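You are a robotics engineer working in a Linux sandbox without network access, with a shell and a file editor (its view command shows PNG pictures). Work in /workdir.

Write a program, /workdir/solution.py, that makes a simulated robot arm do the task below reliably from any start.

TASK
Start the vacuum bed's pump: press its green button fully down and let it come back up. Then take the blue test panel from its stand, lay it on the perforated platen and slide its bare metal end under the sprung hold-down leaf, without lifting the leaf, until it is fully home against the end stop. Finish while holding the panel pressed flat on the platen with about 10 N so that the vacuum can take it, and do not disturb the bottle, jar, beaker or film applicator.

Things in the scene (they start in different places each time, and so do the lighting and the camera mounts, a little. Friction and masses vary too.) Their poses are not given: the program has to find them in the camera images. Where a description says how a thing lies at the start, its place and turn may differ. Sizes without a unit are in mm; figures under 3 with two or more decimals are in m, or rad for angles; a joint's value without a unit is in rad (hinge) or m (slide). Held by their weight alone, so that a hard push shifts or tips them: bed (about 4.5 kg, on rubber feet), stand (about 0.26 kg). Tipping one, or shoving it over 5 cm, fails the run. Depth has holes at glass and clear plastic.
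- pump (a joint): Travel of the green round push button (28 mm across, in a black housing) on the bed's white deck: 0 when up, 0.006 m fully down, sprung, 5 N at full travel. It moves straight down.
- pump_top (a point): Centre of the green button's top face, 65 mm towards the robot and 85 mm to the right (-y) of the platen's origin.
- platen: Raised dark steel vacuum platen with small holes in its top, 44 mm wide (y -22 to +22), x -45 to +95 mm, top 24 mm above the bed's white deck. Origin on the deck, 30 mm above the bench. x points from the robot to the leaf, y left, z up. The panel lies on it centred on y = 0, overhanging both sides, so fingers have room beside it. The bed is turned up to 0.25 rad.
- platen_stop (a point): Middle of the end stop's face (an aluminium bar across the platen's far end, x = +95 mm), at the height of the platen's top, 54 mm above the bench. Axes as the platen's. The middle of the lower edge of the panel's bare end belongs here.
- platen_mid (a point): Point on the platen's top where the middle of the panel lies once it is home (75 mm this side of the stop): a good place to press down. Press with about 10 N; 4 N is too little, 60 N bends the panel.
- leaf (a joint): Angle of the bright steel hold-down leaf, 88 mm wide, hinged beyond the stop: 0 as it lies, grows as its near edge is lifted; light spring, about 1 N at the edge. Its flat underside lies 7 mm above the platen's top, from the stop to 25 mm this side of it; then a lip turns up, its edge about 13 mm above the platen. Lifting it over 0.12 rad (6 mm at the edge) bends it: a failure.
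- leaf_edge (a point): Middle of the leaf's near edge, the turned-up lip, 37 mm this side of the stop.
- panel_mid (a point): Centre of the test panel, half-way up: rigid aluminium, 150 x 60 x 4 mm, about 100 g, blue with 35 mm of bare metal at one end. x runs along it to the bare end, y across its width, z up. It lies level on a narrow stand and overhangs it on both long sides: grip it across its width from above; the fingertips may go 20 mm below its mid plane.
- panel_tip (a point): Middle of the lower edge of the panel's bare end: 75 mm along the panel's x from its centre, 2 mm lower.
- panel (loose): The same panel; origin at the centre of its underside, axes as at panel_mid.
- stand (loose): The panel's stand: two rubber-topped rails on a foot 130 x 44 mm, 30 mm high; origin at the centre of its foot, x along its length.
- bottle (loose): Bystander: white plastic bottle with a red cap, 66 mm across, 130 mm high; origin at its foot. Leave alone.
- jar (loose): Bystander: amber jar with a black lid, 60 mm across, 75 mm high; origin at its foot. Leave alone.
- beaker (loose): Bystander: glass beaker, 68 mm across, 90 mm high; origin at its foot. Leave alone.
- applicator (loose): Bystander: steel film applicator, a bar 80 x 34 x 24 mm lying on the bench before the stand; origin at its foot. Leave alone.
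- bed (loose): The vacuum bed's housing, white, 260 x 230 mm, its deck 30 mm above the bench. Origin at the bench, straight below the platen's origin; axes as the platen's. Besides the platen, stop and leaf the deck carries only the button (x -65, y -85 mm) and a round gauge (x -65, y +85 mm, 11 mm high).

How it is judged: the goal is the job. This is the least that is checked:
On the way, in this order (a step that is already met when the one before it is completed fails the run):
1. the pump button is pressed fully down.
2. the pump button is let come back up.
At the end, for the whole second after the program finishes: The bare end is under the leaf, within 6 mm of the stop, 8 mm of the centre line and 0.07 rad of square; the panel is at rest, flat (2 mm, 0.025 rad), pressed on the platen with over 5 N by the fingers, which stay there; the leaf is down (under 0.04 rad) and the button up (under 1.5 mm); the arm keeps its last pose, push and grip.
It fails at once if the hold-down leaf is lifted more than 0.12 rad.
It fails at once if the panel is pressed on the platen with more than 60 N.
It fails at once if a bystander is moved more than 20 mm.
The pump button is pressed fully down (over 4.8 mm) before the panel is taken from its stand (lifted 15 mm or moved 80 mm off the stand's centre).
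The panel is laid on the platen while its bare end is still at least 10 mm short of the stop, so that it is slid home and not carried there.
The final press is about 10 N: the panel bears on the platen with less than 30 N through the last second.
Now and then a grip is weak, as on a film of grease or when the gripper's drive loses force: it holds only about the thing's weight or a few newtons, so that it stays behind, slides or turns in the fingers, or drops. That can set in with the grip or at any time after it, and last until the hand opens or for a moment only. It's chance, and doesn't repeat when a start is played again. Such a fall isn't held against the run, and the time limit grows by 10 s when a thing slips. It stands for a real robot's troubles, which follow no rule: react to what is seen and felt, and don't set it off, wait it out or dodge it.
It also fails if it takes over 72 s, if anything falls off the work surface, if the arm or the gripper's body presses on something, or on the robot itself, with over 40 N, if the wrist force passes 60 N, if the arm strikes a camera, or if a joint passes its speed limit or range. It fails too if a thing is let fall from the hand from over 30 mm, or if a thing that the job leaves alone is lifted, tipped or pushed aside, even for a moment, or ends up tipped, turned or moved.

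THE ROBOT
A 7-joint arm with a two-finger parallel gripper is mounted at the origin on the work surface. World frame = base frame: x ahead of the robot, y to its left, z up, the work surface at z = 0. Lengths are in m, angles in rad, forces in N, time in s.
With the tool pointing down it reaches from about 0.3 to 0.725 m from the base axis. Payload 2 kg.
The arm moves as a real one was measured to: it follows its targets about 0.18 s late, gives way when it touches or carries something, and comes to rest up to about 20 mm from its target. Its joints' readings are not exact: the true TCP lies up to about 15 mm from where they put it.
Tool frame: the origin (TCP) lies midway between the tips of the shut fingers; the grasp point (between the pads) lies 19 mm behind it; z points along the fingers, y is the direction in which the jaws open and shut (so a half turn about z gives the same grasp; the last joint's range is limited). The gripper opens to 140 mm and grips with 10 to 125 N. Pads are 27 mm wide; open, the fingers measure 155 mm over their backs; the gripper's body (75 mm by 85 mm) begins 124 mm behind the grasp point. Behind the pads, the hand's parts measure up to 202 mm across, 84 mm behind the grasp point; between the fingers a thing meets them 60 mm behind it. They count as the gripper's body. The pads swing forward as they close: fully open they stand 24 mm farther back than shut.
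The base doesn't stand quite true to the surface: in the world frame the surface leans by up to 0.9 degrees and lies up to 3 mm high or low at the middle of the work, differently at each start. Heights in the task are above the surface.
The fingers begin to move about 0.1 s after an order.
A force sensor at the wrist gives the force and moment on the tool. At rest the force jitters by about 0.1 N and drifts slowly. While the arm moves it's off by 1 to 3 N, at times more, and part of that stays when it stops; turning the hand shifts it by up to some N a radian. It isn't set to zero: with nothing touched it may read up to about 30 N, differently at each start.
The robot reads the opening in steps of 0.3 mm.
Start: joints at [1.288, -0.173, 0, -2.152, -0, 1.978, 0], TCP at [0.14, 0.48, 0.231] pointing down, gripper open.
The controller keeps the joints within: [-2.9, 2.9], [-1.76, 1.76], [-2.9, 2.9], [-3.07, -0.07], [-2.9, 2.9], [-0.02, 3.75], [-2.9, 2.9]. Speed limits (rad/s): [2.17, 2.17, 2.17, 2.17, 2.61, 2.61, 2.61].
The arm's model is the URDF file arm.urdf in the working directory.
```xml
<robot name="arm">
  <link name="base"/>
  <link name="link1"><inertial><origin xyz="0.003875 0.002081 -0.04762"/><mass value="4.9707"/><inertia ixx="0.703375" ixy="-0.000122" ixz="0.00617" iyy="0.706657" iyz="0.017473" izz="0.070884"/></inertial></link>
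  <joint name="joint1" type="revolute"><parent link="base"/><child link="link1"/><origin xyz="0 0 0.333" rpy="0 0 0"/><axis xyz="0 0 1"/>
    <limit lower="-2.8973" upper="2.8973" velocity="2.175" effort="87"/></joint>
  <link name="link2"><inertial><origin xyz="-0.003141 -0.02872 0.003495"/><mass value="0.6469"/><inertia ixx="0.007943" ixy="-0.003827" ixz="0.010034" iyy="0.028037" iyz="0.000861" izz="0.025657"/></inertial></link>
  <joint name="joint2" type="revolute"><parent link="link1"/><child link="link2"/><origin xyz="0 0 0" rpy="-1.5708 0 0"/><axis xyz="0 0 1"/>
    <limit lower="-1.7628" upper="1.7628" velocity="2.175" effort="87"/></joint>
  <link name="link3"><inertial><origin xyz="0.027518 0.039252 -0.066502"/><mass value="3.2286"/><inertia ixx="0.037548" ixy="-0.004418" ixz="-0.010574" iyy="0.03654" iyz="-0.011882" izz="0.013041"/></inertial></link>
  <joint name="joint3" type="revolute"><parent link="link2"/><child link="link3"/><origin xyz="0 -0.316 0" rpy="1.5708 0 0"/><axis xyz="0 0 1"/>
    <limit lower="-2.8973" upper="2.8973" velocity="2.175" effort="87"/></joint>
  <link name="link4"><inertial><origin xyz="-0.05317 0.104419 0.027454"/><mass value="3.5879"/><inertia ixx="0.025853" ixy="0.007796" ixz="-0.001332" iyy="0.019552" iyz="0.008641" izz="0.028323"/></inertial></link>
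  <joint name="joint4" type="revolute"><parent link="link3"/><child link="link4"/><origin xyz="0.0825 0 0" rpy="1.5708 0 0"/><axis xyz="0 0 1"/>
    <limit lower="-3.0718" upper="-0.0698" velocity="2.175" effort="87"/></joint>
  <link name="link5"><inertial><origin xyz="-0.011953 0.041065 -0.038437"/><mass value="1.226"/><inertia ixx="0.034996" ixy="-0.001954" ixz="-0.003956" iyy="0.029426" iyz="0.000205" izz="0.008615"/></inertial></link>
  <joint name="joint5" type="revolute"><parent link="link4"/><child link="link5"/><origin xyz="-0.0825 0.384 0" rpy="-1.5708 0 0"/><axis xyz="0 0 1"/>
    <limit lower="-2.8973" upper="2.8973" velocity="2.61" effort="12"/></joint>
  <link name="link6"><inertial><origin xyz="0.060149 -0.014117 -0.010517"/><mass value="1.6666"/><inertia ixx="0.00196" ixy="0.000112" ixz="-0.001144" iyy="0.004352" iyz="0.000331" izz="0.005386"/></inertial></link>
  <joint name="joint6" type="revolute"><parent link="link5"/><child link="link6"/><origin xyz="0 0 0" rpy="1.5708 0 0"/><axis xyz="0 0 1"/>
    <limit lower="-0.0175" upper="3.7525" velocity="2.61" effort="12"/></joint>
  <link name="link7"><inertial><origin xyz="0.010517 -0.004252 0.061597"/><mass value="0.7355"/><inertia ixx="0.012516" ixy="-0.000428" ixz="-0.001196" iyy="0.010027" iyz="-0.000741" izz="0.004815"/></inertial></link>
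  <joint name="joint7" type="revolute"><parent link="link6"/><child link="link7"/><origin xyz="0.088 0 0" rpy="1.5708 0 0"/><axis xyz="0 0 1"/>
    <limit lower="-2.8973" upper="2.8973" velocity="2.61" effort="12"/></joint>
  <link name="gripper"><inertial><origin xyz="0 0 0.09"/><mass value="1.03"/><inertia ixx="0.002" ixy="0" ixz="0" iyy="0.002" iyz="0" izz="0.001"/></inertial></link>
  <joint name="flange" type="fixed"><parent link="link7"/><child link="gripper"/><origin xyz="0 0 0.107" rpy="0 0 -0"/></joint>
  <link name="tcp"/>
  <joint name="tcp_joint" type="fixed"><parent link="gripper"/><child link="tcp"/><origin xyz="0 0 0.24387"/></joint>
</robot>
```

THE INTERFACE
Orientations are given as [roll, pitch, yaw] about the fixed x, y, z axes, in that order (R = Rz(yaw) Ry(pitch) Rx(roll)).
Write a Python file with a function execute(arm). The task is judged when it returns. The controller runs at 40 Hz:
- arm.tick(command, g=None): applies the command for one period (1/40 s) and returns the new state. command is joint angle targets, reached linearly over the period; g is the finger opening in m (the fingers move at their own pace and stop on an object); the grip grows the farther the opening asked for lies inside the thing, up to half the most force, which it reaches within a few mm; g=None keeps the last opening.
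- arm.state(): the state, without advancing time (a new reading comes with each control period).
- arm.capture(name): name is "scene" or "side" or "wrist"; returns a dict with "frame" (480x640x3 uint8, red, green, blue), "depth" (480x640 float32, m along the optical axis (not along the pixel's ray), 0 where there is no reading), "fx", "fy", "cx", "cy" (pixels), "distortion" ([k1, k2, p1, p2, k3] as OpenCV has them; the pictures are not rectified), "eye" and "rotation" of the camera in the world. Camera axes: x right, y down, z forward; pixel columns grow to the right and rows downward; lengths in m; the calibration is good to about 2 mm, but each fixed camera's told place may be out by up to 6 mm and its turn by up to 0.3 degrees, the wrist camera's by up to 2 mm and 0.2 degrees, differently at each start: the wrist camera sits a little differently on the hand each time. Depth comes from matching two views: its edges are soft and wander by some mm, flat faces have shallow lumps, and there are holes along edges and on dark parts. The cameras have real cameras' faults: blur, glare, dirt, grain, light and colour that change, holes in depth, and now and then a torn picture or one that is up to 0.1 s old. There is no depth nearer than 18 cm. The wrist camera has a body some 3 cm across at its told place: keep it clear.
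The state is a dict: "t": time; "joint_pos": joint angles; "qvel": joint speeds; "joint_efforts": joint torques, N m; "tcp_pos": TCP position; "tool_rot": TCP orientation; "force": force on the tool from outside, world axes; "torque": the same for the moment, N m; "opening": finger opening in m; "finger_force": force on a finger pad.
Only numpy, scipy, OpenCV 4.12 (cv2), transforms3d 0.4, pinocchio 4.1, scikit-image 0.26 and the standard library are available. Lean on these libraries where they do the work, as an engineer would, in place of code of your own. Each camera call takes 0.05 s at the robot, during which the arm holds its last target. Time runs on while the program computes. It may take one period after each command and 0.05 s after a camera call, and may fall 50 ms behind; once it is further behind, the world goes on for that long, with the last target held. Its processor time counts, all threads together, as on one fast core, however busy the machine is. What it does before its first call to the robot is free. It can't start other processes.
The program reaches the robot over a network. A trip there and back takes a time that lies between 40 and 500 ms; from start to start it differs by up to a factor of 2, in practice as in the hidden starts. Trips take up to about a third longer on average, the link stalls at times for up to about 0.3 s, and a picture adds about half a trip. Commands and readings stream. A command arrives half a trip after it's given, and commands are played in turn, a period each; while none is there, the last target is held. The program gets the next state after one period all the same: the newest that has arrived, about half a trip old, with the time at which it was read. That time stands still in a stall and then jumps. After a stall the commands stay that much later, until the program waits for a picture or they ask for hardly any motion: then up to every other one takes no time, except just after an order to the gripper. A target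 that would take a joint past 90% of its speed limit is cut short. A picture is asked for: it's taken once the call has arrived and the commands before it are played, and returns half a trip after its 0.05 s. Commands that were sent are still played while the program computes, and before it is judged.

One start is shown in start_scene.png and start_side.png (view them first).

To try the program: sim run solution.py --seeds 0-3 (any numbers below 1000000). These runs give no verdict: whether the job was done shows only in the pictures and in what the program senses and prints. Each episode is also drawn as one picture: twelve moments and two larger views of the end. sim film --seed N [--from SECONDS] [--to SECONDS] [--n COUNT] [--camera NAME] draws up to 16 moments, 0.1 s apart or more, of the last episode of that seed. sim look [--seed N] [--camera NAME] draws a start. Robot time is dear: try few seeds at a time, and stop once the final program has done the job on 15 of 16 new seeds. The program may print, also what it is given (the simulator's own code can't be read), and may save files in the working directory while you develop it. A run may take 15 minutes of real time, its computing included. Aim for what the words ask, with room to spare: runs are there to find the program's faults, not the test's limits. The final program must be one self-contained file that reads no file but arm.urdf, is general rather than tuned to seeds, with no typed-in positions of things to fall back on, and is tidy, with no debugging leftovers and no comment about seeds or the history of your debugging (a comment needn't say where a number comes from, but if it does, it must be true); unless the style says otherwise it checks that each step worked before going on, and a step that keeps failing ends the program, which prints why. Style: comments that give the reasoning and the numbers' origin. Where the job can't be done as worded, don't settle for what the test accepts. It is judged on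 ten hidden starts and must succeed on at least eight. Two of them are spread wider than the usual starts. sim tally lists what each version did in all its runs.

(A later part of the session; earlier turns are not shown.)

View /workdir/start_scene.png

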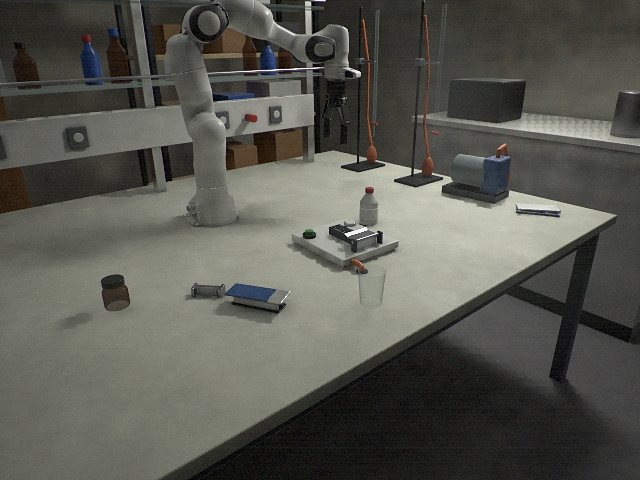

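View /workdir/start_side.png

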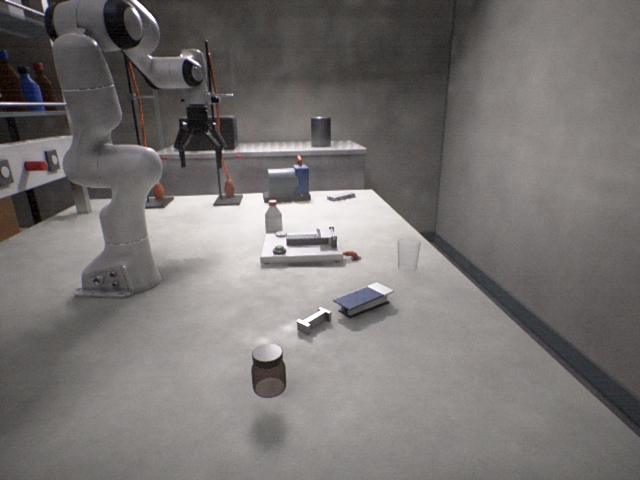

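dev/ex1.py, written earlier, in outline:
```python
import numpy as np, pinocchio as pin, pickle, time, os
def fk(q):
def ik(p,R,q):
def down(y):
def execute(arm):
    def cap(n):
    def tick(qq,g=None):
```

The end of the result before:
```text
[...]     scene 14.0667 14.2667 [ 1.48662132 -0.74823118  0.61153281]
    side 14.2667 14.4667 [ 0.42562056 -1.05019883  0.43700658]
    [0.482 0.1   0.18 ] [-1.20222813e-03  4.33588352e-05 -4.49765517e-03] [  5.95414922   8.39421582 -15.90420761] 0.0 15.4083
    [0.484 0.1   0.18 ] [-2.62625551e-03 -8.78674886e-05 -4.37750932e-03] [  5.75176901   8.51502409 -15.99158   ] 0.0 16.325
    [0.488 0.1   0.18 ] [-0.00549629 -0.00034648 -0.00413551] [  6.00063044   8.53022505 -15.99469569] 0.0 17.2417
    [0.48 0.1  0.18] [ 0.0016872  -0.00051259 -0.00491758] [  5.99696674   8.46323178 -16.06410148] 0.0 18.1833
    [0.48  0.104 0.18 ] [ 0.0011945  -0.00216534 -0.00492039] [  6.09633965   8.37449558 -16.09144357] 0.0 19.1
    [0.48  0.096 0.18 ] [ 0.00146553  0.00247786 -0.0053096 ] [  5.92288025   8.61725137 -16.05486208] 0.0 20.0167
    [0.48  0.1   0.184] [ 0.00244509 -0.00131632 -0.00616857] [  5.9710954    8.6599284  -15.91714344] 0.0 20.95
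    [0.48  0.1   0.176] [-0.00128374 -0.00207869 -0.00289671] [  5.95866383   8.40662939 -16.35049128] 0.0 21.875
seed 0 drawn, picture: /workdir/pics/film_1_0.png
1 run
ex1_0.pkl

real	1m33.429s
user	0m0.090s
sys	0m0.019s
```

```bash
cd /workdir; cat > dev/v1.py <<'E'
import pickle,numpy as np,cv2
np.set_printoptions(precision=4,suppress=True,linewidth=160)
from transforms3d.euler import euler2mat
log,caps=pickle.load(open("data/ex1_0.pkl","rb"))
ims=[]
for c in caps:
    s=c["state"];R=euler2mat(*s["tool_rot"])
    print(c["name"],c["fx"],c["fy"],c["cx"],c["cy"],c["distortion"],list(c.keys()))
    if c["name"]=="wrist": print(R.T@(c["eye"]-s["tcp_pos"]),"\n",R.T@c["rotation"])
for c in caps[3:8]:
    d=c["depth"]; dm=cv2.applyColorMap(np.clip((d-0.18)/0.5*255,0,255).astype(np.uint8),cv2.COLORMAP_TURBO); dm[d==0]=0
    ims.append(np.hstack([c["frame"][...,::-1],dm]))
cv2.imwrite("pics/a.png",np.vstack(ims[:2]));cv2.imwrite("pics/b.png",np.vstack(ims[2:]))
for q,s in log[70:185:3]: print(round(s["t"],3),s["joint_pos"]-q,s["force"])
for q,s in log[-300::6]: print(round(s["t"],3),(s["joint_pos"]-q)*1000,s["joint_efforts"])
E
python3 dev/v1.py
```

View /workdir/pics/a.png

View /workdir/pics/b.png

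```text
scene 463.7066666666666 463.8733333333333 321.42 239.59333333333333 [ 0.0087 -0.0566 -0.0003  0.0001  0.0376] ['frame', 'depth', 'fx', 'fy', 'cx', 'cy', 'distortion', 'eye', 'rotation', 'name', 'state']
side 392.82 392.22 321.86 243.25 [-0.0536  0.0599  0.0004  0.0013 -0.0205] ['frame', 'depth', 'fx', 'fy', 'cx', 'cy', 'distortion', 'eye', 'rotation', 'name', 'state']
wrist 432.4 432.2 320.5 239.9 [-0.028   0.0185  0.      0.      0.    ] ['frame', 'depth', 'fx', 'fy', 'cx', 'cy', 'distortion', 'eye', 'rotation', 'name', 'state']
[-0.0853  0.0046 -0.2248] 
 [ 0.794   2.7763 -2.863 ]
wrist 432.4 432.2 320.5 239.9 [-0.028   0.0185  0.      0.      0.    ] ['frame', 'depth', 'fx', 'fy', 'cx', 'cy', 'distortion', 'eye', 'rotation', 'name', 'state']
[-0.0853  0.0046 -0.2248] 
 [ 2.8882  0.0536 -1.5801]
wrist 432.4 432.2 320.5 239.9 [-0.028   0.0185  0.      0.      0.    ] ['frame', 'depth', 'fx', 'fy', 'cx', 'cy', 'distortion', 'eye', 'rotation', 'name', 'state']
[-0.0853  0.0046 -0.2248] 
 [ 2.8895 -0.0429 -1.5399]
wrist 432.4 432.2 320.5 239.9 [-0.028   0.0185  0.      0.      0.    ] ['frame', 'depth', 'fx', 'fy', 'cx', 'cy', 'distortion', 'eye', 'rotation', 'name', 'state']
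[-0.0853  0.0046 -0.2248] 
 [ 2.8748 -0.0513 -1.6122]
wrist 432.4 432.2 320.5 239.9 [-0.028   0.0185  0.      0.      0.    ] ['frame', 'depth', 'fx', 'fy', 'cx', 'cy', 'distortion', 'eye', 'rotation', 'name', 'state']
[-0.0853  0.0046 -0.2248] 
 [ 2.8702  0.0574 -1.6635]
wrist 432.4 432.2 320.5 239.9 [-0.028   0.0185  0.      0.      0.    ] ['frame', 'depth', 'fx', 'fy', 'cx', 'cy', 'distortion', 'eye', 'rotation', 'name', 'state']
[-0.0853  0.0046 -0.2248] 
 [ 2.8702  0.0574 -1.6634]
scene 463.7066666666666 463.8733333333333 321.42 239.59333333333333 [ 0.0087 -0.0566 -0.0003  0.0001  0.0376] ['frame', 'depth', 'fx', 'fy', 'cx', 'cy', 'distortion', 'eye', 'rotation', 'name', 'state']
side 392.82 392.22 321.86 243.25 [-0.0536  0.0599  0.0004  0.0013 -0.0205] ['frame', 'depth', 'fx', 'fy', 'cx', 'cy', 'distortion', 'eye', 'rotation', 'name', 'state']
2.333 [ 0.001   0.0018 -0.     -0.0171  0.      0.0316  0.001 ] [  4.9994   9.8978 -16.137 ]
2.417 [ 0.0021  0.0019 -0.     -0.017   0.      0.0316  0.0006] [  4.8533   9.5915 -16.4192]
2.475 [ 0.0067  0.0022 -0.     -0.0167  0.      0.0316 -0.0009] [  4.8674   9.5943 -16.35  ]
2.567 [ 0.0165  0.003  -0.     -0.0158  0.      0.0316 -0.0042] [  4.9207   9.5569 -16.1427]
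2.642 [ 0.033   0.0044 -0.     -0.0145  0.      0.0315 -0.0097] [  4.8721   9.7301 -16.3324]
2.708 [ 0.0569  0.0063 -0.0001 -0.0125  0.      0.0315 -0.0177] [  4.6398   9.7312 -16.1454]
2.792 [ 0.0871  0.0089 -0.0008 -0.0098  0.      0.0314 -0.0283] [  4.1608  10.0849 -16.3974]
2.867 [ 0.1194  0.0121 -0.0012 -0.0066  0.      0.0312 -0.0414] [  3.5672   9.584  -15.8205]
2.933 [ 0.1533  0.0159 -0.0015 -0.0027  0.      0.0308 -0.0554] [  3.6404  10.447  -15.9273]
3.0 [ 0.1873  0.0203 -0.0022  0.0017  0.      0.0303 -0.0688] [  2.8871   8.6976 -15.538 ]
3.092 [ 0.209   0.0251 -0.0037  0.0066  0.      0.0296 -0.079 ] [  3.988   11.8408 -15.5283]
3.167 [ 0.2328  0.0302 -0.0053  0.0118  0.      0.0288 -0.0897] [  3.2048  10.1802 -16.7115]
3.242 [ 0.2522  0.0356 -0.007   0.0173 -0.      0.0279 -0.0991] [  4.831    9.8125 -15.6413]
3.317 [ 0.2665  0.0411 -0.0087  0.0229  0.      0.0268 -0.107 ] [  5.843    8.2688 -16.221 ]
3.383 [ 0.2819  0.0466 -0.0101  0.0285 -0.      0.0258 -0.115 ] [  4.4811  10.0179 -16.9448]
3.467 [ 0.2779  0.0515 -0.0118  0.034   0.      0.0241 -0.1171] [  5.3474  10.0959 -16.2039]
3.533 [ 0.2822  0.0557 -0.013   0.0393  0.      0.0224 -0.1212] [  6.9096  10.1493 -17.8733]
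3.617 [ 0.2655  0.0583 -0.0143  0.0434  0.      0.0203 -0.1188] [  5.4465   9.6744 -17.4398]
3.683 [ 0.2582  0.0597 -0.0152  0.0458  0.      0.0192 -0.1187] [  6.4259   9.1025 -15.5006]
3.767 [ 0.2308  0.0588 -0.016   0.0455  0.      0.0183 -0.112 ] [  6.8468   8.601  -15.5279]
3.842 [ 0.2066  0.0569 -0.0165  0.044   0.      0.0178 -0.1057] [  7.7988   9.1618 -15.4007]
3.917 [ 0.1792  0.0539 -0.0167  0.0413  0.      0.0175 -0.0977] [  7.2462   8.4002 -17.3241]
3.992 [ 0.1498  0.0503 -0.0168  0.038   0.      0.0173 -0.0883] [  6.4566   9.1625 -15.4086]
4.067 [ 0.1197  0.0462 -0.0168  0.0342 -0.      0.0171 -0.078 ] [  6.6665   7.1179 -14.5579]
4.133 [ 0.0944  0.0425 -0.0168  0.0307 -0.      0.0171 -0.0688] [  6.5053   5.3132 -16.2642]
4.217 [ 0.0639  0.038  -0.0168  0.0265  0.      0.0171 -0.0569] [  6.5829   6.5844 -15.2986]
4.275 [ 0.0463  0.0351 -0.0168  0.0238  0.      0.0171 -0.0495] [  6.588    7.2524 -15.2994]
4.342 [ 0.0307  0.0324 -0.0168  0.0212  0.      0.0171 -0.0421] [  5.8727   7.2043 -16.4416]
4.433 [ 0.0182  0.0298 -0.0168  0.0186  0.      0.0171 -0.0343] [  5.742    7.8614 -16.0383]
4.508 [ 0.0143  0.0284 -0.0168  0.0172  0.      0.0171 -0.0296] [  6.1482   7.9075 -16.1367]
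4.592 [ 0.0138  0.0277 -0.0166  0.0164  0.      0.0171 -0.0256] [  6.0716   8.4868 -16.1497]
4.658 [ 0.0138  0.0275 -0.0163  0.016   0.      0.0171 -0.0236] [  5.8926   8.4195 -15.9302]
4.742 [ 0.0138  0.0274 -0.0159  0.0158  0.      0.0171 -0.0223] [  5.7642   8.5015 -15.9607]
4.808 [ 0.0138  0.0274 -0.0159  0.0157  0.      0.0171 -0.0219] [  5.7401   8.4078 -16.0258]
4.892 [ 0.0138  0.0274 -0.0159  0.0157 -0.      0.0171 -0.0216] [  5.9193   8.5453 -16.1661]
4.95 [ 0.0138  0.0274 -0.0159  0.0157  0.      0.0171 -0.0216] [  5.9244   8.6145 -16.0703]
5.033 [ 0.0138  0.0274 -0.0159  0.0157 -0.      0.0171 -0.0215] [  5.8316   8.4995 -16.0678]
5.317 [ 0.0141  0.0274 -0.0159  0.0157  0.      0.0171 -0.0212] [  5.7135   8.4562 -15.9885]
5.375 [ 0.0171  0.0274 -0.0159  0.0157  0.      0.0171 -0.0182] [  5.8505   8.6409 -16.0435]
13.817 [ -3.429   30.4011   3.4797  26.6934   0.0117 -22.2639 -18.8343] [ -0.3898 -28.6811  -0.8894  23.0885   0.719    3.2805   0.4137]
14.55 [ -3.3418  29.8014   3.4777  26.0513   0.0068 -22.2086 -18.7617] [ -0.3722 -28.6804  -0.8903  23.1028   0.7213   3.2696   0.4316]
14.708 [ -2.6845  25.1757   3.4808  21.0273   0.0077 -21.8246 -18.107 ] [ -0.394  -28.6707  -0.8867  23.0957   0.7405   3.2815   0.422 ]
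14.85 [ -2.5932  24.5714   3.4769  20.3834   0.0025 -21.3452 -18.0028] [ -0.4581 -28.4722  -0.9544  23.2912   0.6994   3.2721   0.4113]
15.008 [ -2.5981  24.5787   3.4203  20.3759   0.0134 -20.4432 -18.0102] [ -0.4804 -28.3873  -0.9516  23.3544   0.7117   3.2785   0.4121]
15.142 [ -2.5947  24.5742   3.3612  20.3801   0.0037 -20.2839 -18.0152] [ -0.49   -28.3981  -0.934   23.3541   0.7124   3.2814   0.4015]
15.292 [ -2.5996  24.5709   3.3556  20.3828   0.0121 -20.2635 -18.0104] [ -0.4709 -28.3914  -0.9509  23.3764   0.6988   3.2862   0.3978]
15.458 [ -2.5665  24.3641   3.3513  20.1456   0.0105 -20.251  -17.9777] [ -0.4873 -28.3964  -0.9415  23.3642   0.7063   3.2764   0.4091]
15.608 [ -1.9417  19.9708   3.3572  15.3569   0.0102 -19.8561 -17.3681] [ -0.4847 -28.4016  -0.9549  23.3652   0.7076   3.2724   0.3996]
15.75 [ -1.7724  18.7436   3.3084  14.0304   0.0086 -19.4447 -17.1858] [ -0.5345 -28.2184  -0.9637  23.5343   0.7028   3.2915   0.4079]
15.908 [ -1.7697  18.7502   2.9965  14.0277   0.0047 -18.4844 -17.1891] [ -0.5249 -28.1098  -0.9438  23.6397   0.7151   3.2861   0.3915]
16.058 [ -1.7661  18.7483   2.8324  14.0249   0.006  -18.24   -17.1895] [ -0.5318 -28.1095  -0.9268  23.6508   0.7182   3.2822   0.3962]
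16.208 [ -1.7672  18.7455   2.8235  14.0177  -0.0025 -18.2353 -17.1936] [ -0.5447 -28.115   -0.926   23.6491   0.7071   3.2856   0.3872]
16.358 [ -1.7617  18.6942   2.8301  13.961   -0.0012 -18.2223 -17.1843] [ -0.5211 -28.1059  -0.9485  23.6516   0.7041   3.2837   0.3807]
16.508 [ -0.7141  11.1586   2.8174   5.6906   0.0052 -17.4786 -16.1218] [ -0.5405 -28.1036  -0.9465  23.6542   0.7167   3.291    0.3786]
16.658 [ -0.1556   7.1217   2.8077   1.2602   0.0114 -16.9619 -15.5653] [ -0.584  -27.9967  -0.9547  23.7588   0.6933   3.2987   0.3798]
16.792 [ -0.1483   7.1201   2.5488   1.2574   0.0054 -15.6215 -15.5679] [ -0.6785 -27.5853  -0.9722  24.1711   0.7037   3.2853   0.3738]
16.95 [ -0.1482   7.1276   1.9351   1.2537   0.0093 -14.2535 -15.562 ] [ -0.6333 -27.5416  -0.9101  24.2253   0.7059   3.2908   0.3533]
17.108 [ -0.145    7.1257   1.7968   1.261    0.0058 -14.096  -15.567 ] [ -0.643  -27.5599  -0.9322  24.224    0.6963   3.2969   0.3623]
17.242 [ -0.1551   7.1159   1.7982   1.2643   0.0134 -14.0901 -15.567 ] [ -0.6315 -27.5516  -0.9325  24.2393   0.6951   3.2891   0.3574]
17.408 [ -1.7859  18.7617   1.7956  13.9845   0.0073 -15.1712 -17.1999] [ -0.6374 -27.5606  -0.9273  24.2263   0.7047   3.2911   0.3523]
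17.558 [ -3.4254  30.4024   1.7922  26.7037   0.0046 -16.2484 -18.8431] [ -0.4928 -27.8943  -0.8124  23.7448   0.7026   3.1928   0.3589]
17.708 [ -3.4196  30.4008   1.801   26.525    0.0063 -16.2391 -18.8465] [ -0.182  -28.599   -0.5951  22.9787   0.7316   3.0276   0.3945]
17.833 [ -3.4272  30.3951   1.7905  25.5776   0.0075 -16.2428 -18.8424] [ -0.1927 -28.6893  -0.5992  23.1441   0.7154   3.0827   0.3962]
18.008 [ -3.4153  30.4058   1.7996  24.9755   0.0086 -16.2486 -18.8382] [ -0.172  -28.7033  -0.6105  23.1114   0.7243   3.0831   0.394 ]
18.15 [ -3.4252  30.4081   1.7921  24.9782   0.0086 -16.2453 -18.8373] [ -0.1724 -28.6726  -0.6006  23.0969   0.7314   3.0757   0.3853]
18.308 [ -6.1856  29.5455   1.7908  24.0536   0.002  -16.1721 -21.5984] [ -0.1843 -28.6809  -0.6085  23.0865   0.7341   3.0676   0.3907]
18.375 [-11.3594  27.9326   1.7951  22.3015   0.0115 -16.039  -26.7759] [ -0.1726 -28.6853  -0.5912  23.075    0.7204   3.066    0.3927]
18.592 [-11.0747  27.9222   1.7842  22.2904   0.0081 -16.0302 -26.803 ] [  0.3754 -28.5991  -0.1846  23.1697   0.7799   3.0859   0.4511]
18.742 [ -8.8881  27.9292   1.7928  22.2822   0.0046 -16.0414 -25.0874] [  0.2789 -28.5758  -0.2473  23.2357   0.7653   3.1051   0.4539]
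18.908 [ -6.6707  27.9234   1.7945  22.2893   0.0122 -16.0246 -23.328 ] [  0.1695 -28.5699  -0.3484  23.2416   0.7641   3.0976   0.4587]
19.058 [ -6.5103  27.9261   1.781   22.2941   0.0062 -16.0432 -23.224 ] [  0.2216 -28.5851  -0.3109  23.2386   0.7606   3.0826   0.4547]
19.208 [ -3.1663  28.9399   1.7983  23.3862   0.0122 -16.1185 -19.8666] [  0.2105 -28.5817  -0.3125  23.2274   0.7646   3.1065   0.4595]
19.35 [  8.882   32.6137   1.7958  27.3731   0.0091 -16.4286  -7.8152] [  0.0497 -28.605   -0.4467  23.2141   0.7548   3.0833   0.4442]
19.508 [  9.4596  32.7847   1.0818  27.4867   0.0111 -16.4365  -7.2429] [ -1.485  -28.778   -1.3155  23.0233   0.6094   3.051    0.2611]
19.658 [  8.7524  32.7881  -2.3579  26.9553   0.0049 -16.4326  -7.2461] [ -1.0615 -28.8734  -0.7235  23.0864   0.6212   3.0948   0.1695]
19.8 [  7.7872  32.7832  -3.5368  26.6925   0.0034 -16.4346  -7.2486] [ -1.0512 -28.886   -0.7416  23.0849   0.6175   3.0774   0.1734]
19.958 [  7.7298  32.7818  -3.5459  26.6825   0.0055 -16.4455  -7.2463] [ -1.1055 -28.8533  -0.791   23.0786   0.6067   3.0797   0.1968]
20.108 [  6.9092  32.95    -3.5428  25.7513   0.0062 -15.343   -8.0776] [ -1.1069 -28.8718  -0.7934  23.0664   0.6237   3.0744   0.1969]
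20.233 [  0.5612  34.2264  -3.5445  18.6239   0.0061  -6.9321 -14.4158] [ -1.0784 -28.8885  -0.7725  23.0949   0.6135   3.0732   0.1913]
20.4 [ -0.2737  33.605   -3.5458  17.696    0.0032  -5.8264 -15.2492] [ -0.2275 -29.1481  -0.1723  23.7021   0.6906   2.9274   0.2477]
20.558 [ -0.2729  30.4588  -3.546   17.6942   0.0047  -5.8283 -15.2429] [ -0.0031 -28.6342  -0.0092  23.5566   0.6986   2.8172   0.2796]
20.708 [ -0.2693  28.3349  -3.5465  17.6876   0.0086  -5.822  -15.2473] [  0.0022 -28.5133  -0.0186  23.5028   0.7047   2.7956   0.2619]
20.858 [ -0.2694  28.0257  -3.5413  17.6916   0.0008  -5.8218 -15.2473] [  0.01   -28.5909  -0.0114  23.5485   0.6959   2.8157   0.2695]
20.983 [ -0.2701  27.7362  -3.5473  18.1406   0.0124  -6.5659 -15.242 ] [ -0.0154 -28.5776  -0.0105  23.5544   0.6885   2.8103   0.2712]
21.142 [ -0.2684  21.5708  -3.5396  27.7179   0.0024 -22.2913 -15.2524] [ -0.0068 -28.5723  -0.0083  23.5267   0.6943   2.8213   0.2687]
21.308 [ -0.2664  19.8645  -3.5484  29.7718   0.0077 -26.6786 -15.2478] [ -0.0158 -27.5281  -0.015   22.7033   0.6918   3.1014   0.2796]
21.458 [ -0.2718  19.8624  -3.5568  23.7954   0.0086 -24.89   -15.2446] [ -0.0047 -27.635   -0.0165  23.256    0.6939   3.3223   0.2726]
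21.608 [ -0.2718  19.8634  -3.5478  19.5169   0.0064 -22.471  -15.2536] [ -0.0209 -27.679   -0.033   23.2441   0.6924   3.3126   0.2669]
21.733 [ -0.2628  19.8682  -3.5368  19.0893   0.0082 -22.1827 -15.2467] [ -0.008  -27.6187  -0.0173  23.1184   0.6963   3.3018   0.2669]
```

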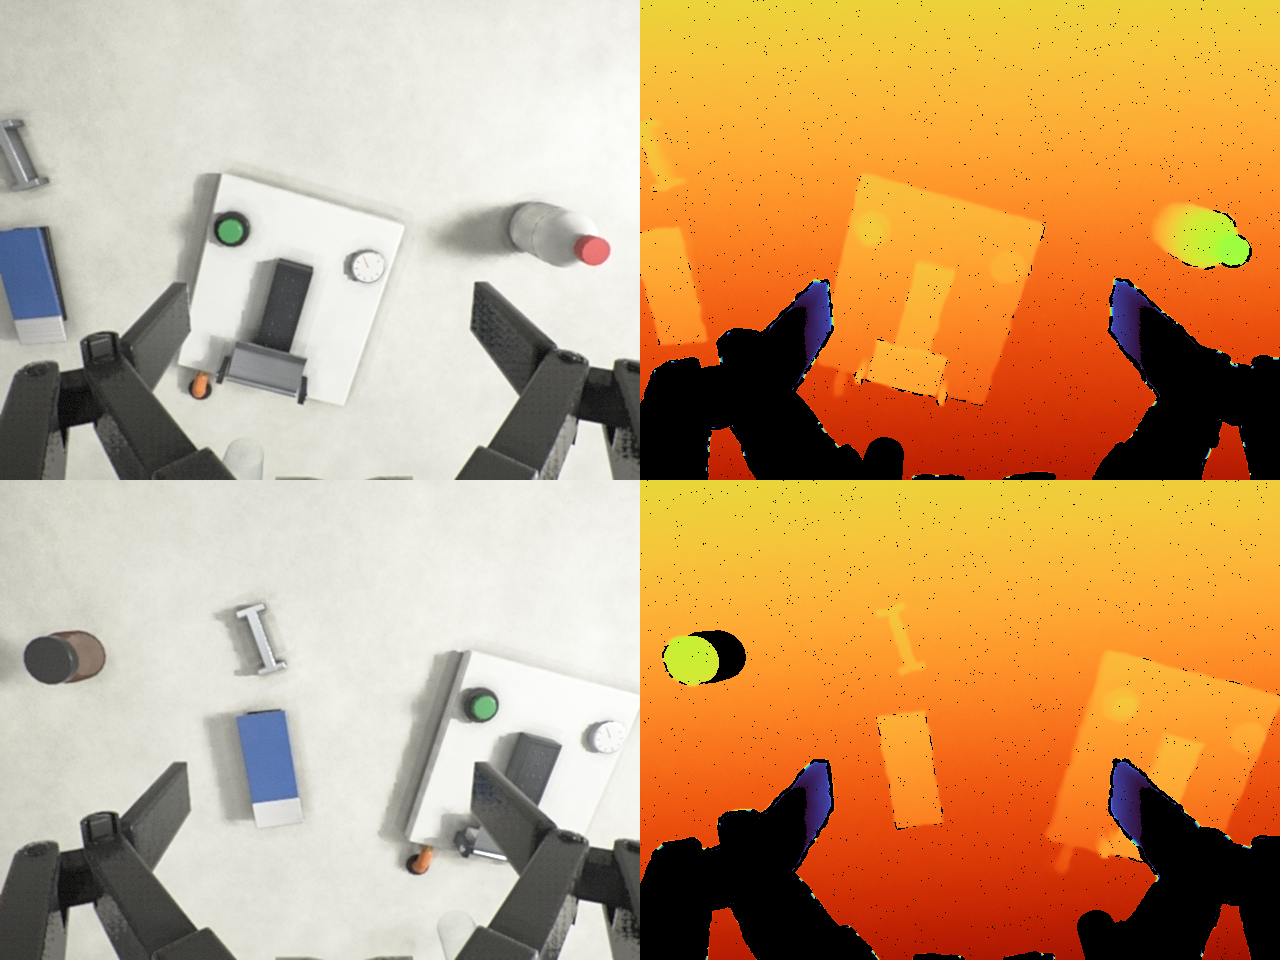

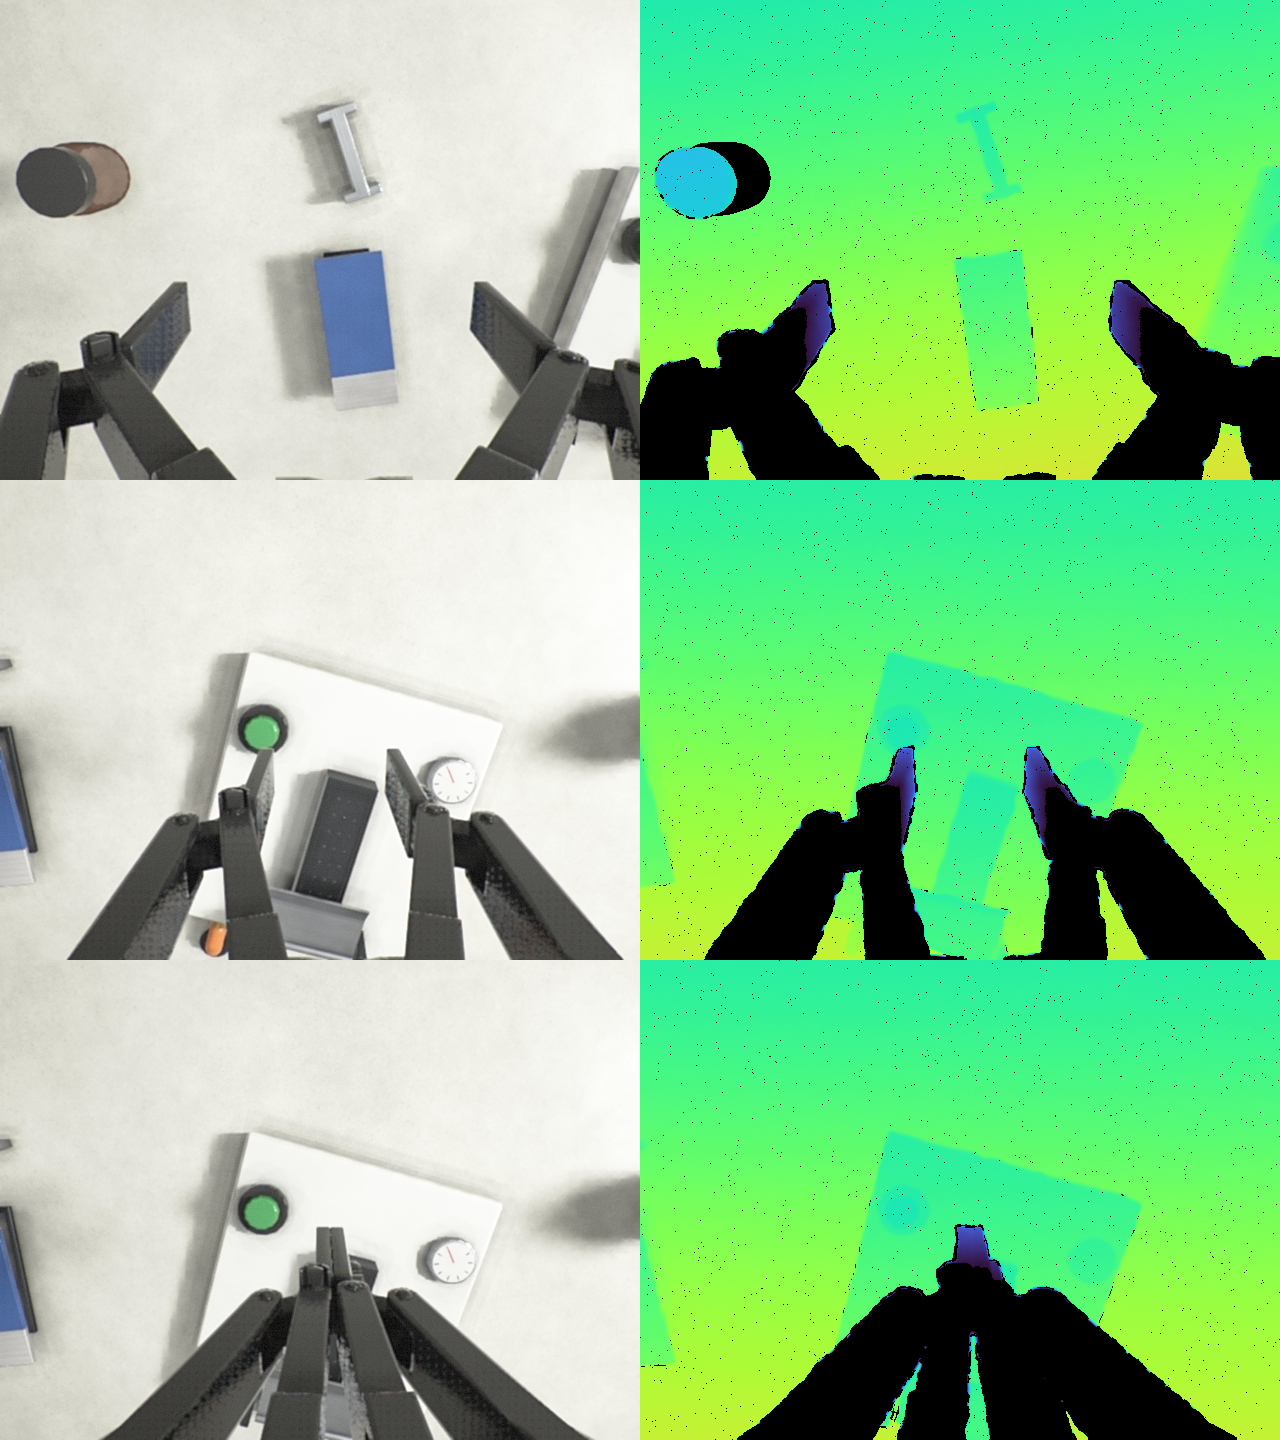

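```bash
cd /workdir; cat > dev/id.py <<'E'
import pickle,numpy as np,sys
sys.path.insert(0,"dev")
from ex1 import *
np.set_printoptions(precision=3,suppress=True,linewidth=160)
log,caps=pickle.load(open("data/ex1_0.pkl","rb"))
A=[];b=[]
for i in range(12,len(log)):
    qd,s=log[i]
    if np.abs(log[i-12][0]-qd).max()>0 or np.abs(s["qvel"]).max()>0.004: continue
    q=s["joint_pos"];e=qd-q
    J=pin.computeFrameJacobian(M,D,q,M.getFrameId("gripper"),pin.LOCAL_WORLD_ALIGNED)
    tau=s["joint_efforts"]-pin.computeGeneralizedGravity(M,D,q)
    A.append(np.c_[J[:3].T@J[:3]@e,J[3:].T@J[3:]@e,np.diag(e),np.eye(7)]);b.append(tau)
    if i%25==0: print(i,tau,e*1000)
A=np.vstack(A);b=np.hstack(b);x=np.linalg.lstsq(A,b,rcond=None)[0];print(x,(A@x-b).reshape(-1,7).std(0))
t=np.array([s["t"] for q,s in log]);print(np.diff(t)[:200])
print("moving")
for i in range(70,330,5):
    qd,s=log[i];q=s["joint_pos"]
    print(i,s["qvel"],s["joint_efforts"]-pin.computeGeneralizedGravity(M,D,q))
E
python3 dev/id.py
cat > dev/v2.py <<'E'
import pickle,numpy as np,cv2
from transforms3d.euler import euler2mat
np.set_printoptions(precision=4,suppress=True,linewidth=160)
log,caps=pickle.load(open("data/ex1_0.pkl","rb"))
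def cloud(c):
    K=np.array([[c["fx"],0,c["cx"]],[0,c["fy"],c["cy"]],[0,0,1]])
    uv=np.stack(np.meshgrid(np.arange(640),np.arange(480)),-1).reshape(-1,1,2).astype(np.float32)
    r=cv2.undistortPoints(uv,K,np.array(c["distortion"])).reshape(480,640,2)
    P=np.dstack([r,np.ones((480,640))])*c["depth"][...,None]
    return P@euler2mat(*c["rotation"]).T+c["eye"]
ims=[]
for c in caps:
    P=cloud(c);ok=(c["depth"]>0)&(np.abs(P[...,2])<0.02)&(P[...,0]>.2)&(P[...,0]<.8)&(abs(P[...,1])<.6)
    for it in range(4):
        w=np.linalg.lstsq(np.c_[P[ok][:,:2]-[.5,0],np.ones(ok.sum())],P[ok][:,2],rcond=None)[0]
        h=P[...,2]-(P[...,:2]-[.5,0])@w[:2]-w[2]; ok&=abs(h)<0.004
    f=c["frame"].astype(int);g=(f[...,1]-np.maximum(f[...,0],f[...,2])>20)&(c["depth"]>0)
    print(c["name"],w,h[ok].std(),g.sum(),np.median(P[g],0) if g.any() else "",np.median(h[g]) if g.any() else "")
    if c["name"]=="wrist": print(euler2mat(*c["state"]["tool_rot"]).T@euler2mat(*c["rotation"]))
    dm=cv2.applyColorMap(np.clip((h+0.005)/0.08*255,0,255).astype(np.uint8),cv2.COLORMAP_TURBO); dm[c["depth"]==0]=0; ims.append(dm)
    if c is caps[7]: print(np.round(h[252,225:300:2]*1000,1)); print(np.round(h[215:290:2,262]*1000,1))
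cv2.imwrite("pics/a.png",np.vstack([np.hstack([ims[3],ims[6]]),np.hstack([ims[0],ims[5]])]))
E
python3 dev/v2.py
```

View /workdir/pics/a.png

```text
175 [-0.71  -2.437  0.561 -0.108  0.061 -0.85   0.462] [-13.839 -27.43   15.851 -15.669  -0.006 -17.093  21.561]
350 [-0.74  -1.412  0.544  0.357 -0.118  0.819 -0.461] [-15.015 -15.171  13.888 -13.799  -0.013  20.618 -16.532]
450 [-0.378 -2.333 -0.751 -0.192  0.138  0.773  0.42 ] [  3.418 -30.405  -3.478 -26.722  -0.008  22.307  18.851]
475 [-0.375 -2.349 -0.754 -0.169  0.129  0.748  0.413] [  3.425 -30.404  -3.486 -26.701  -0.004  22.265  18.837]
525 [-0.481 -2.05  -0.798  0.097  0.139  0.758  0.416] [  2.599 -24.568  -3.375 -20.373  -0.012  20.292  18.016]
600 [-0.633 -1.197 -0.783  0.943  0.11   0.751  0.352] [ 0.151 -7.119 -1.838 -1.255 -0.001 14.149 15.561]
750 [ 0.014 -2.36   0.112  0.2    0.115  0.263  0.264] [  0.27  -28.088   3.547 -17.692  -0.003   5.819  15.245]
[410.644  14.196  37.406  25.844  50.972  25.529  52.853  25.884  10.918  -0.218   0.049  -0.28   -0.131   0.004  -0.062  -0.058] [0.049 0.071 0.05  0.02  0.009 0.008 0.006]
[0.017 0.025 0.017 0.025 0.033 0.008 0.    0.075 0.008 0.025 0.025 0.033 0.025 0.033 0.025 0.025 0.008 0.025 0.033 0.033 0.017 0.025 0.033 0.017 0.017 0.042
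 0.017 0.017 0.033 0.025 0.025 0.025 0.025 0.008 0.025 0.042 0.017 0.033 0.025 0.008 0.025 0.042 0.033 0.008 0.025 0.042 0.025 0.025 0.017 0.025 0.025 0.033
 0.025 0.025 0.017 0.025 0.025 0.025 0.033 0.025 0.008 0.025 0.042 0.025 0.017 0.025 0.033 0.025 0.025 0.017 0.025 0.033 0.025 0.025 0.008 0.025 0.042 0.025
 0.025 0.025 0.025 0.025 0.025 0.025 0.017 0.017 0.033 0.033 0.025 0.025 0.025 0.025 0.017 0.025 0.025 0.017 0.025 0.033 0.033 0.025 0.025 0.025 0.025 0.025
 0.025 0.025 0.025 0.025 0.025 0.025 0.017 0.025 0.025 0.033 0.025 0.025 0.017 0.025 0.017 0.025 0.042 0.017 0.025 0.025 0.033 0.025 0.025 0.025 0.025 0.025
 0.017 0.025 0.033 0.025 0.025 0.025 0.025 0.025 0.025 0.025 0.025 0.017 0.033 0.025 0.025 0.025 0.025 0.008 0.017 0.025 0.025 0.042 0.025 0.025 0.025 0.025
 0.025 0.025 0.033 0.025 0.025 0.025 0.017 0.025 0.033 0.025 0.025 0.025 0.017 0.017 0.042 0.025 0.025 0.008 0.025 0.042 0.025 0.017 0.017 0.242 0.025 0.025
 0.025 0.008 0.025 0.042 0.017 0.025 0.033 0.017 0.025 0.033 0.017 0.025 0.033 0.025 0.025 0.017 0.025 0.017]
moving
70 [-0.  0.  0.  0.  0.  0. -0.] [-0.18  -1.507 -0.222  1.295  0.01  -0.935 -0.066]
75 [-0.    -0.001 -0.     0.     0.    -0.     0.   ] [-0.185 -1.509 -0.223  1.286  0.005 -0.934 -0.066]
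80 [ 0. -0.  0. -0.  0.  0.  0.] [-0.28  -1.505 -0.301  1.289 -0.009 -0.928 -0.059]
85 [ 0.     0.    -0.004  0.001  0.     0.001  0.   ] [-1.446 -1.548 -1.171  1.254 -0.114 -0.94   0.097]
90 [-0.111 -0.    -0.004 -0.     0.    -0.003  0.   ] [-2.922 -1.685 -2.397  1.202 -0.257 -0.935  0.405]
95 [-0.277  0.    -0.009  0.     0.    -0.005  0.062] [-3.208 -1.921 -2.705  1.109 -0.321 -0.956  0.469]
100 [-0.472 -0.    -0.019  0.     0.    -0.008  0.124] [-3.037 -2.285 -2.528  0.959 -0.36  -0.96   0.442]
105 [-0.64  -0.    -0.022 -0.     0.001 -0.011  0.174] [-2.646 -2.769 -2.165  0.746 -0.341 -0.993  0.442]
110 [-0.777  0.    -0.021 -0.001  0.001 -0.014  0.218] [-2.132 -3.305 -1.68   0.523 -0.326 -1.018  0.422]
115 [-0.868 -0.01  -0.019 -0.     0.    -0.022  0.25 ] [-1.549 -3.658 -1.159  0.186 -0.266 -1.021  0.411]
120 [-0.908 -0.027 -0.016 -0.008  0.002 -0.024  0.266] [-0.983 -3.678 -0.623 -0.197 -0.219 -1.054  0.391]
125 [-0.895 -0.056 -0.01  -0.049  0.001 -0.01   0.269] [-0.23  -3.512  0.079 -0.239 -0.122 -1.062  0.39 ]
130 [-0.822 -0.072 -0.003 -0.069  0.    -0.004  0.256] [ 0.336 -3.253  0.589 -0.19  -0.033 -1.019  0.386]
135 [-0.698 -0.075 -0.001 -0.071  0.    -0.002  0.229] [ 0.684 -2.964  0.98  -0.151  0.044 -0.985  0.391]
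140 [-0.538 -0.068  0.001 -0.065  0.    -0.     0.19 ] [ 0.839 -2.681  1.283 -0.13   0.098 -0.963  0.396]
145 [-0.361 -0.054 -0.    -0.051  0.    -0.001  0.145] [ 0.787 -2.455  1.436 -0.129  0.142 -0.924  0.406]
150 [-0.224 -0.04   0.    -0.038 -0.    -0.     0.109] [ 0.6   -2.351  1.417 -0.124  0.161 -0.894  0.426]
155 [-0.062 -0.02   0.001 -0.02   0.    -0.001  0.065] [-0.004 -2.33   1.125 -0.112  0.129 -0.863  0.428]
160 [ 0.    -0.005  0.005 -0.007  0.002  0.001  0.038] [-0.649 -2.376  0.632 -0.115  0.072 -0.854  0.44 ]
165 [ 0.    -0.     0.003 -0.001 -0.001  0.     0.013] [-0.721 -2.451  0.539 -0.117  0.067 -0.85   0.462]
170 [ 0.001  0.     0.001 -0.001 -0.001 -0.     0.004] [-0.714 -2.45   0.553 -0.097  0.058 -0.844  0.454]
175 [-0.001 -0.     0.     0.     0.001 -0.     0.001] [-0.71  -2.437  0.561 -0.108  0.061 -0.85   0.462]
180 [-0.    -0.    -0.     0.001  0.     0.     0.   ] [-0.704 -2.435  0.54  -0.105  0.051 -0.857  0.47 ]
185 [ 0. -0. -0.  0.  0.  0.  0.] [-0.716 -2.446  0.551 -0.11   0.066 -0.86   0.445]
190 [ 0.    -0.     0.     0.     0.     0.001  0.001] [-0.859 -2.452  0.45  -0.111  0.045 -0.85   0.443]
195 [-0.034 -0.     0.001  0.     0.001 -0.    -0.   ] [-2.114 -2.453 -0.541 -0.098 -0.158 -0.832  0.219]
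200 [-0.154 -0.     0.    -0.     0.001  0.    -0.001] [-2.967 -2.461 -1.241 -0.09  -0.388 -0.82  -0.45 ]
205 [-0.391  0.     0.    -0.     0.     0.    -0.345] [-3.608 -2.443 -1.998 -0.092 -0.535 -0.833 -0.539]
210 [-0.591  0.     0.001  0.     0.     0.001 -0.572] [-3.2   -2.424 -1.902 -0.086 -0.526 -0.84  -0.511]
215 [-0.781 -0.     0.001  0.     0.    -0.    -0.766] [-2.032 -2.402 -1.234 -0.093 -0.407 -0.837 -0.471]
220 [-0.832  0.    -0.    -0.    -0.     0.    -0.818] [-1.136 -2.374 -0.6   -0.107 -0.309 -0.846 -0.462]
225 [-0.797  0.    -0.001 -0.    -0.     0.001 -0.784] [-0.105 -2.34   0.25  -0.11  -0.176 -0.832 -0.439]
230 [-0.643  0.     0.001  0.001  0.002  0.    -0.633] [ 0.63  -2.304  0.993 -0.106 -0.052 -0.854 -0.421]
235 [-0.491  0.    -0.     0.     0.     0.    -0.484] [ 0.823 -2.293  1.321 -0.102  0.011 -0.845 -0.414]
240 [-0.284 -0.    -0.001 -0.001  0.    -0.001 -0.278] [ 1.054 -2.274  1.723 -0.095  0.071 -0.851 -0.404]
245 [-0.106  0.     0.001 -0.     0.001  0.    -0.106] [ 0.674 -2.283  1.647 -0.081  0.075 -0.84  -0.415]
250 [ 0.     0.     0.009  0.001 -0.003  0.    -0.   ] [-0.307 -2.3    0.908 -0.073 -0.029 -0.835 -0.436]
255 [ 0.    -0.     0.01  -0.     0.     0.001 -0.   ] [-0.467 -2.293  0.674 -0.073 -0.052 -0.831 -0.424]
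260 [ 0.     0.     0.002 -0.    -0.001  0.001  0.   ] [-0.464 -2.297  0.675 -0.078 -0.06  -0.825 -0.417]
265 [ 0.     0.    -0.     0.     0.    -0.    -0.001] [-0.439 -2.28   0.701 -0.06  -0.052 -0.832 -0.421]
270 [ 0.    -0.    -0.001 -0.    -0.001  0.     0.   ] [-0.447 -2.301  0.69  -0.062 -0.047 -0.831 -0.424]
275 [ 0.    -0.001  0.001 -0.001  0.    -0.001 -0.   ] [-0.457 -2.302  0.694 -0.076 -0.052 -0.834 -0.423]
280 [-0.    -0.     0.001 -0.001 -0.001 -0.     0.   ] [-0.491 -2.207  0.676 -0.107 -0.057 -0.802 -0.422]
285 [-0.    -0.001  0.    -0.02   0.     0.    -0.001] [-1.011 -1.416  0.266 -0.331 -0.137 -0.517 -0.468]
290 [-0.037  0.002  0.    -0.066  0.001  0.    -0.044] [-1.743  0.408 -0.332 -0.545 -0.225  0.428 -0.473]
295 [-0.1    0.077  0.    -0.093  0.001  0.144 -0.1  ] [-1.536  1.379 -0.251 -0.667 -0.218  0.893 -0.468]
300 [-0.148  0.189  0.001 -0.12   0.     0.334 -0.148] [-1.653  1.919 -0.395 -1.039 -0.232  0.816 -0.459]
305 [-0.186  0.297  0.001 -0.127  0.     0.419 -0.182] [-1.316  0.705 -0.156 -0.465 -0.195  0.732 -0.448]
310 [-0.197  0.344  0.    -0.119  0.001  0.448 -0.195] [-1.267  0.005 -0.123 -0.253 -0.186  0.796 -0.46 ]
315 [-0.198  0.353 -0.001 -0.105  0.001  0.436 -0.196] [-1.021 -0.982  0.091  0.132 -0.167  0.797 -0.458]
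320 [-0.173  0.31   0.    -0.083 -0.     0.364 -0.168] [-0.668 -1.833  0.392  0.52  -0.126  0.818 -0.456]
325 [-0.128  0.234 -0.001 -0.056 -0.     0.261 -0.123] [-0.422 -2.32   0.654  0.748 -0.111  0.842 -0.44 ]
scene [-0.005   0.0118  0.0116] 0.0018165118430927187 20 [0.4706 0.0625 0.0574] 0.04495147317306706
side [-0.0043  0.0114  0.0027] 0.001462534060268055 10 [0.4817 0.061  0.0478] 0.04434217586660993
wrist [0.0223 0.0258 0.0084] 0.0008681396553552684 0  
[[-0.0004  0.9677  0.2523]
 [-1.     -0.0006  0.0007]
 [ 0.0008 -0.2523  0.9677]]
wrist [ 0.0266 -0.0019  0.0113] 0.0010313024389562381 532 [0.4946 0.0451 0.0626] 0.05151435866847863
[[-0.0004  0.9677  0.2523]
 [-1.     -0.0006  0.0007]
 [ 0.0008 -0.2523  0.9677]]
wrist [ 0.0176 -0.0161  0.0057] 0.0010373758175270633 476 [0.4924 0.0345 0.0561] 0.051066149882423195
[[-0.0004  0.9677  0.2523]
 [-1.     -0.0006  0.0007]
 [ 0.0008 -0.2523  0.9677]]
wrist [ 0.0141 -0.0192  0.0021] 0.0008404601294489411 0  
[[-0.0004  0.9677  0.2523]
 [-1.     -0.0006  0.0007]
 [ 0.0008 -0.2523  0.9677]]
wrist [ 0.0258 -0.004   0.0101] 0.0008402505375911898 989 [0.4911 0.0464 0.0617] 0.05198364051903431
[[-0.0004  0.9677  0.2523]
 [-1.     -0.0006  0.0007]
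 [ 0.0008 -0.2523  0.9677]]
wrist [ 0.0257 -0.004   0.0101] 0.0008359116437191775 1011 [0.4916 0.0464 0.0614] 0.05166727718175356
[[-0.0004  0.9677  0.2523]
 [-1.     -0.0006  0.0007]
 [ 0.0008 -0.2523  0.9677]]
[ 0.4 11.1 26.4 28.  31.1 31.2 32.6 38.3 42.3 41.9 46.1 51.1 52.9 51.1 50.6 52.3 51.2 51.6 51.7 51.3 53.3 53.4 51.7 53.  53.  52.1 49.4 45.  43.2 42.5 41.9
 40.3 36.1 30.4 31.  31.3 31.  30.7]
[28.7 29.6 31.  31.7 33.9 38.7 42.3 41.8 41.1 42.3 45.1 48.6 50.7 53.5 52.  52.1 51.6 53.1 52.  52.  51.7 52.2 52.7 51.9 52.6 52.1 51.1 45.3 41.7 39.4 33.6
 29.7 30.6 29.6 29.9 30.2 29.6 30.8]
scene [-0.0055  0.0116  0.0116] 0.0018278000092991065 30 [0.4739 0.0553 0.0582] 0.04574351210603451
side [-0.0049  0.0111  0.0025] 0.0014433884166956752 10 [0.4813 0.0484 0.0517] 0.048575645840899906
```

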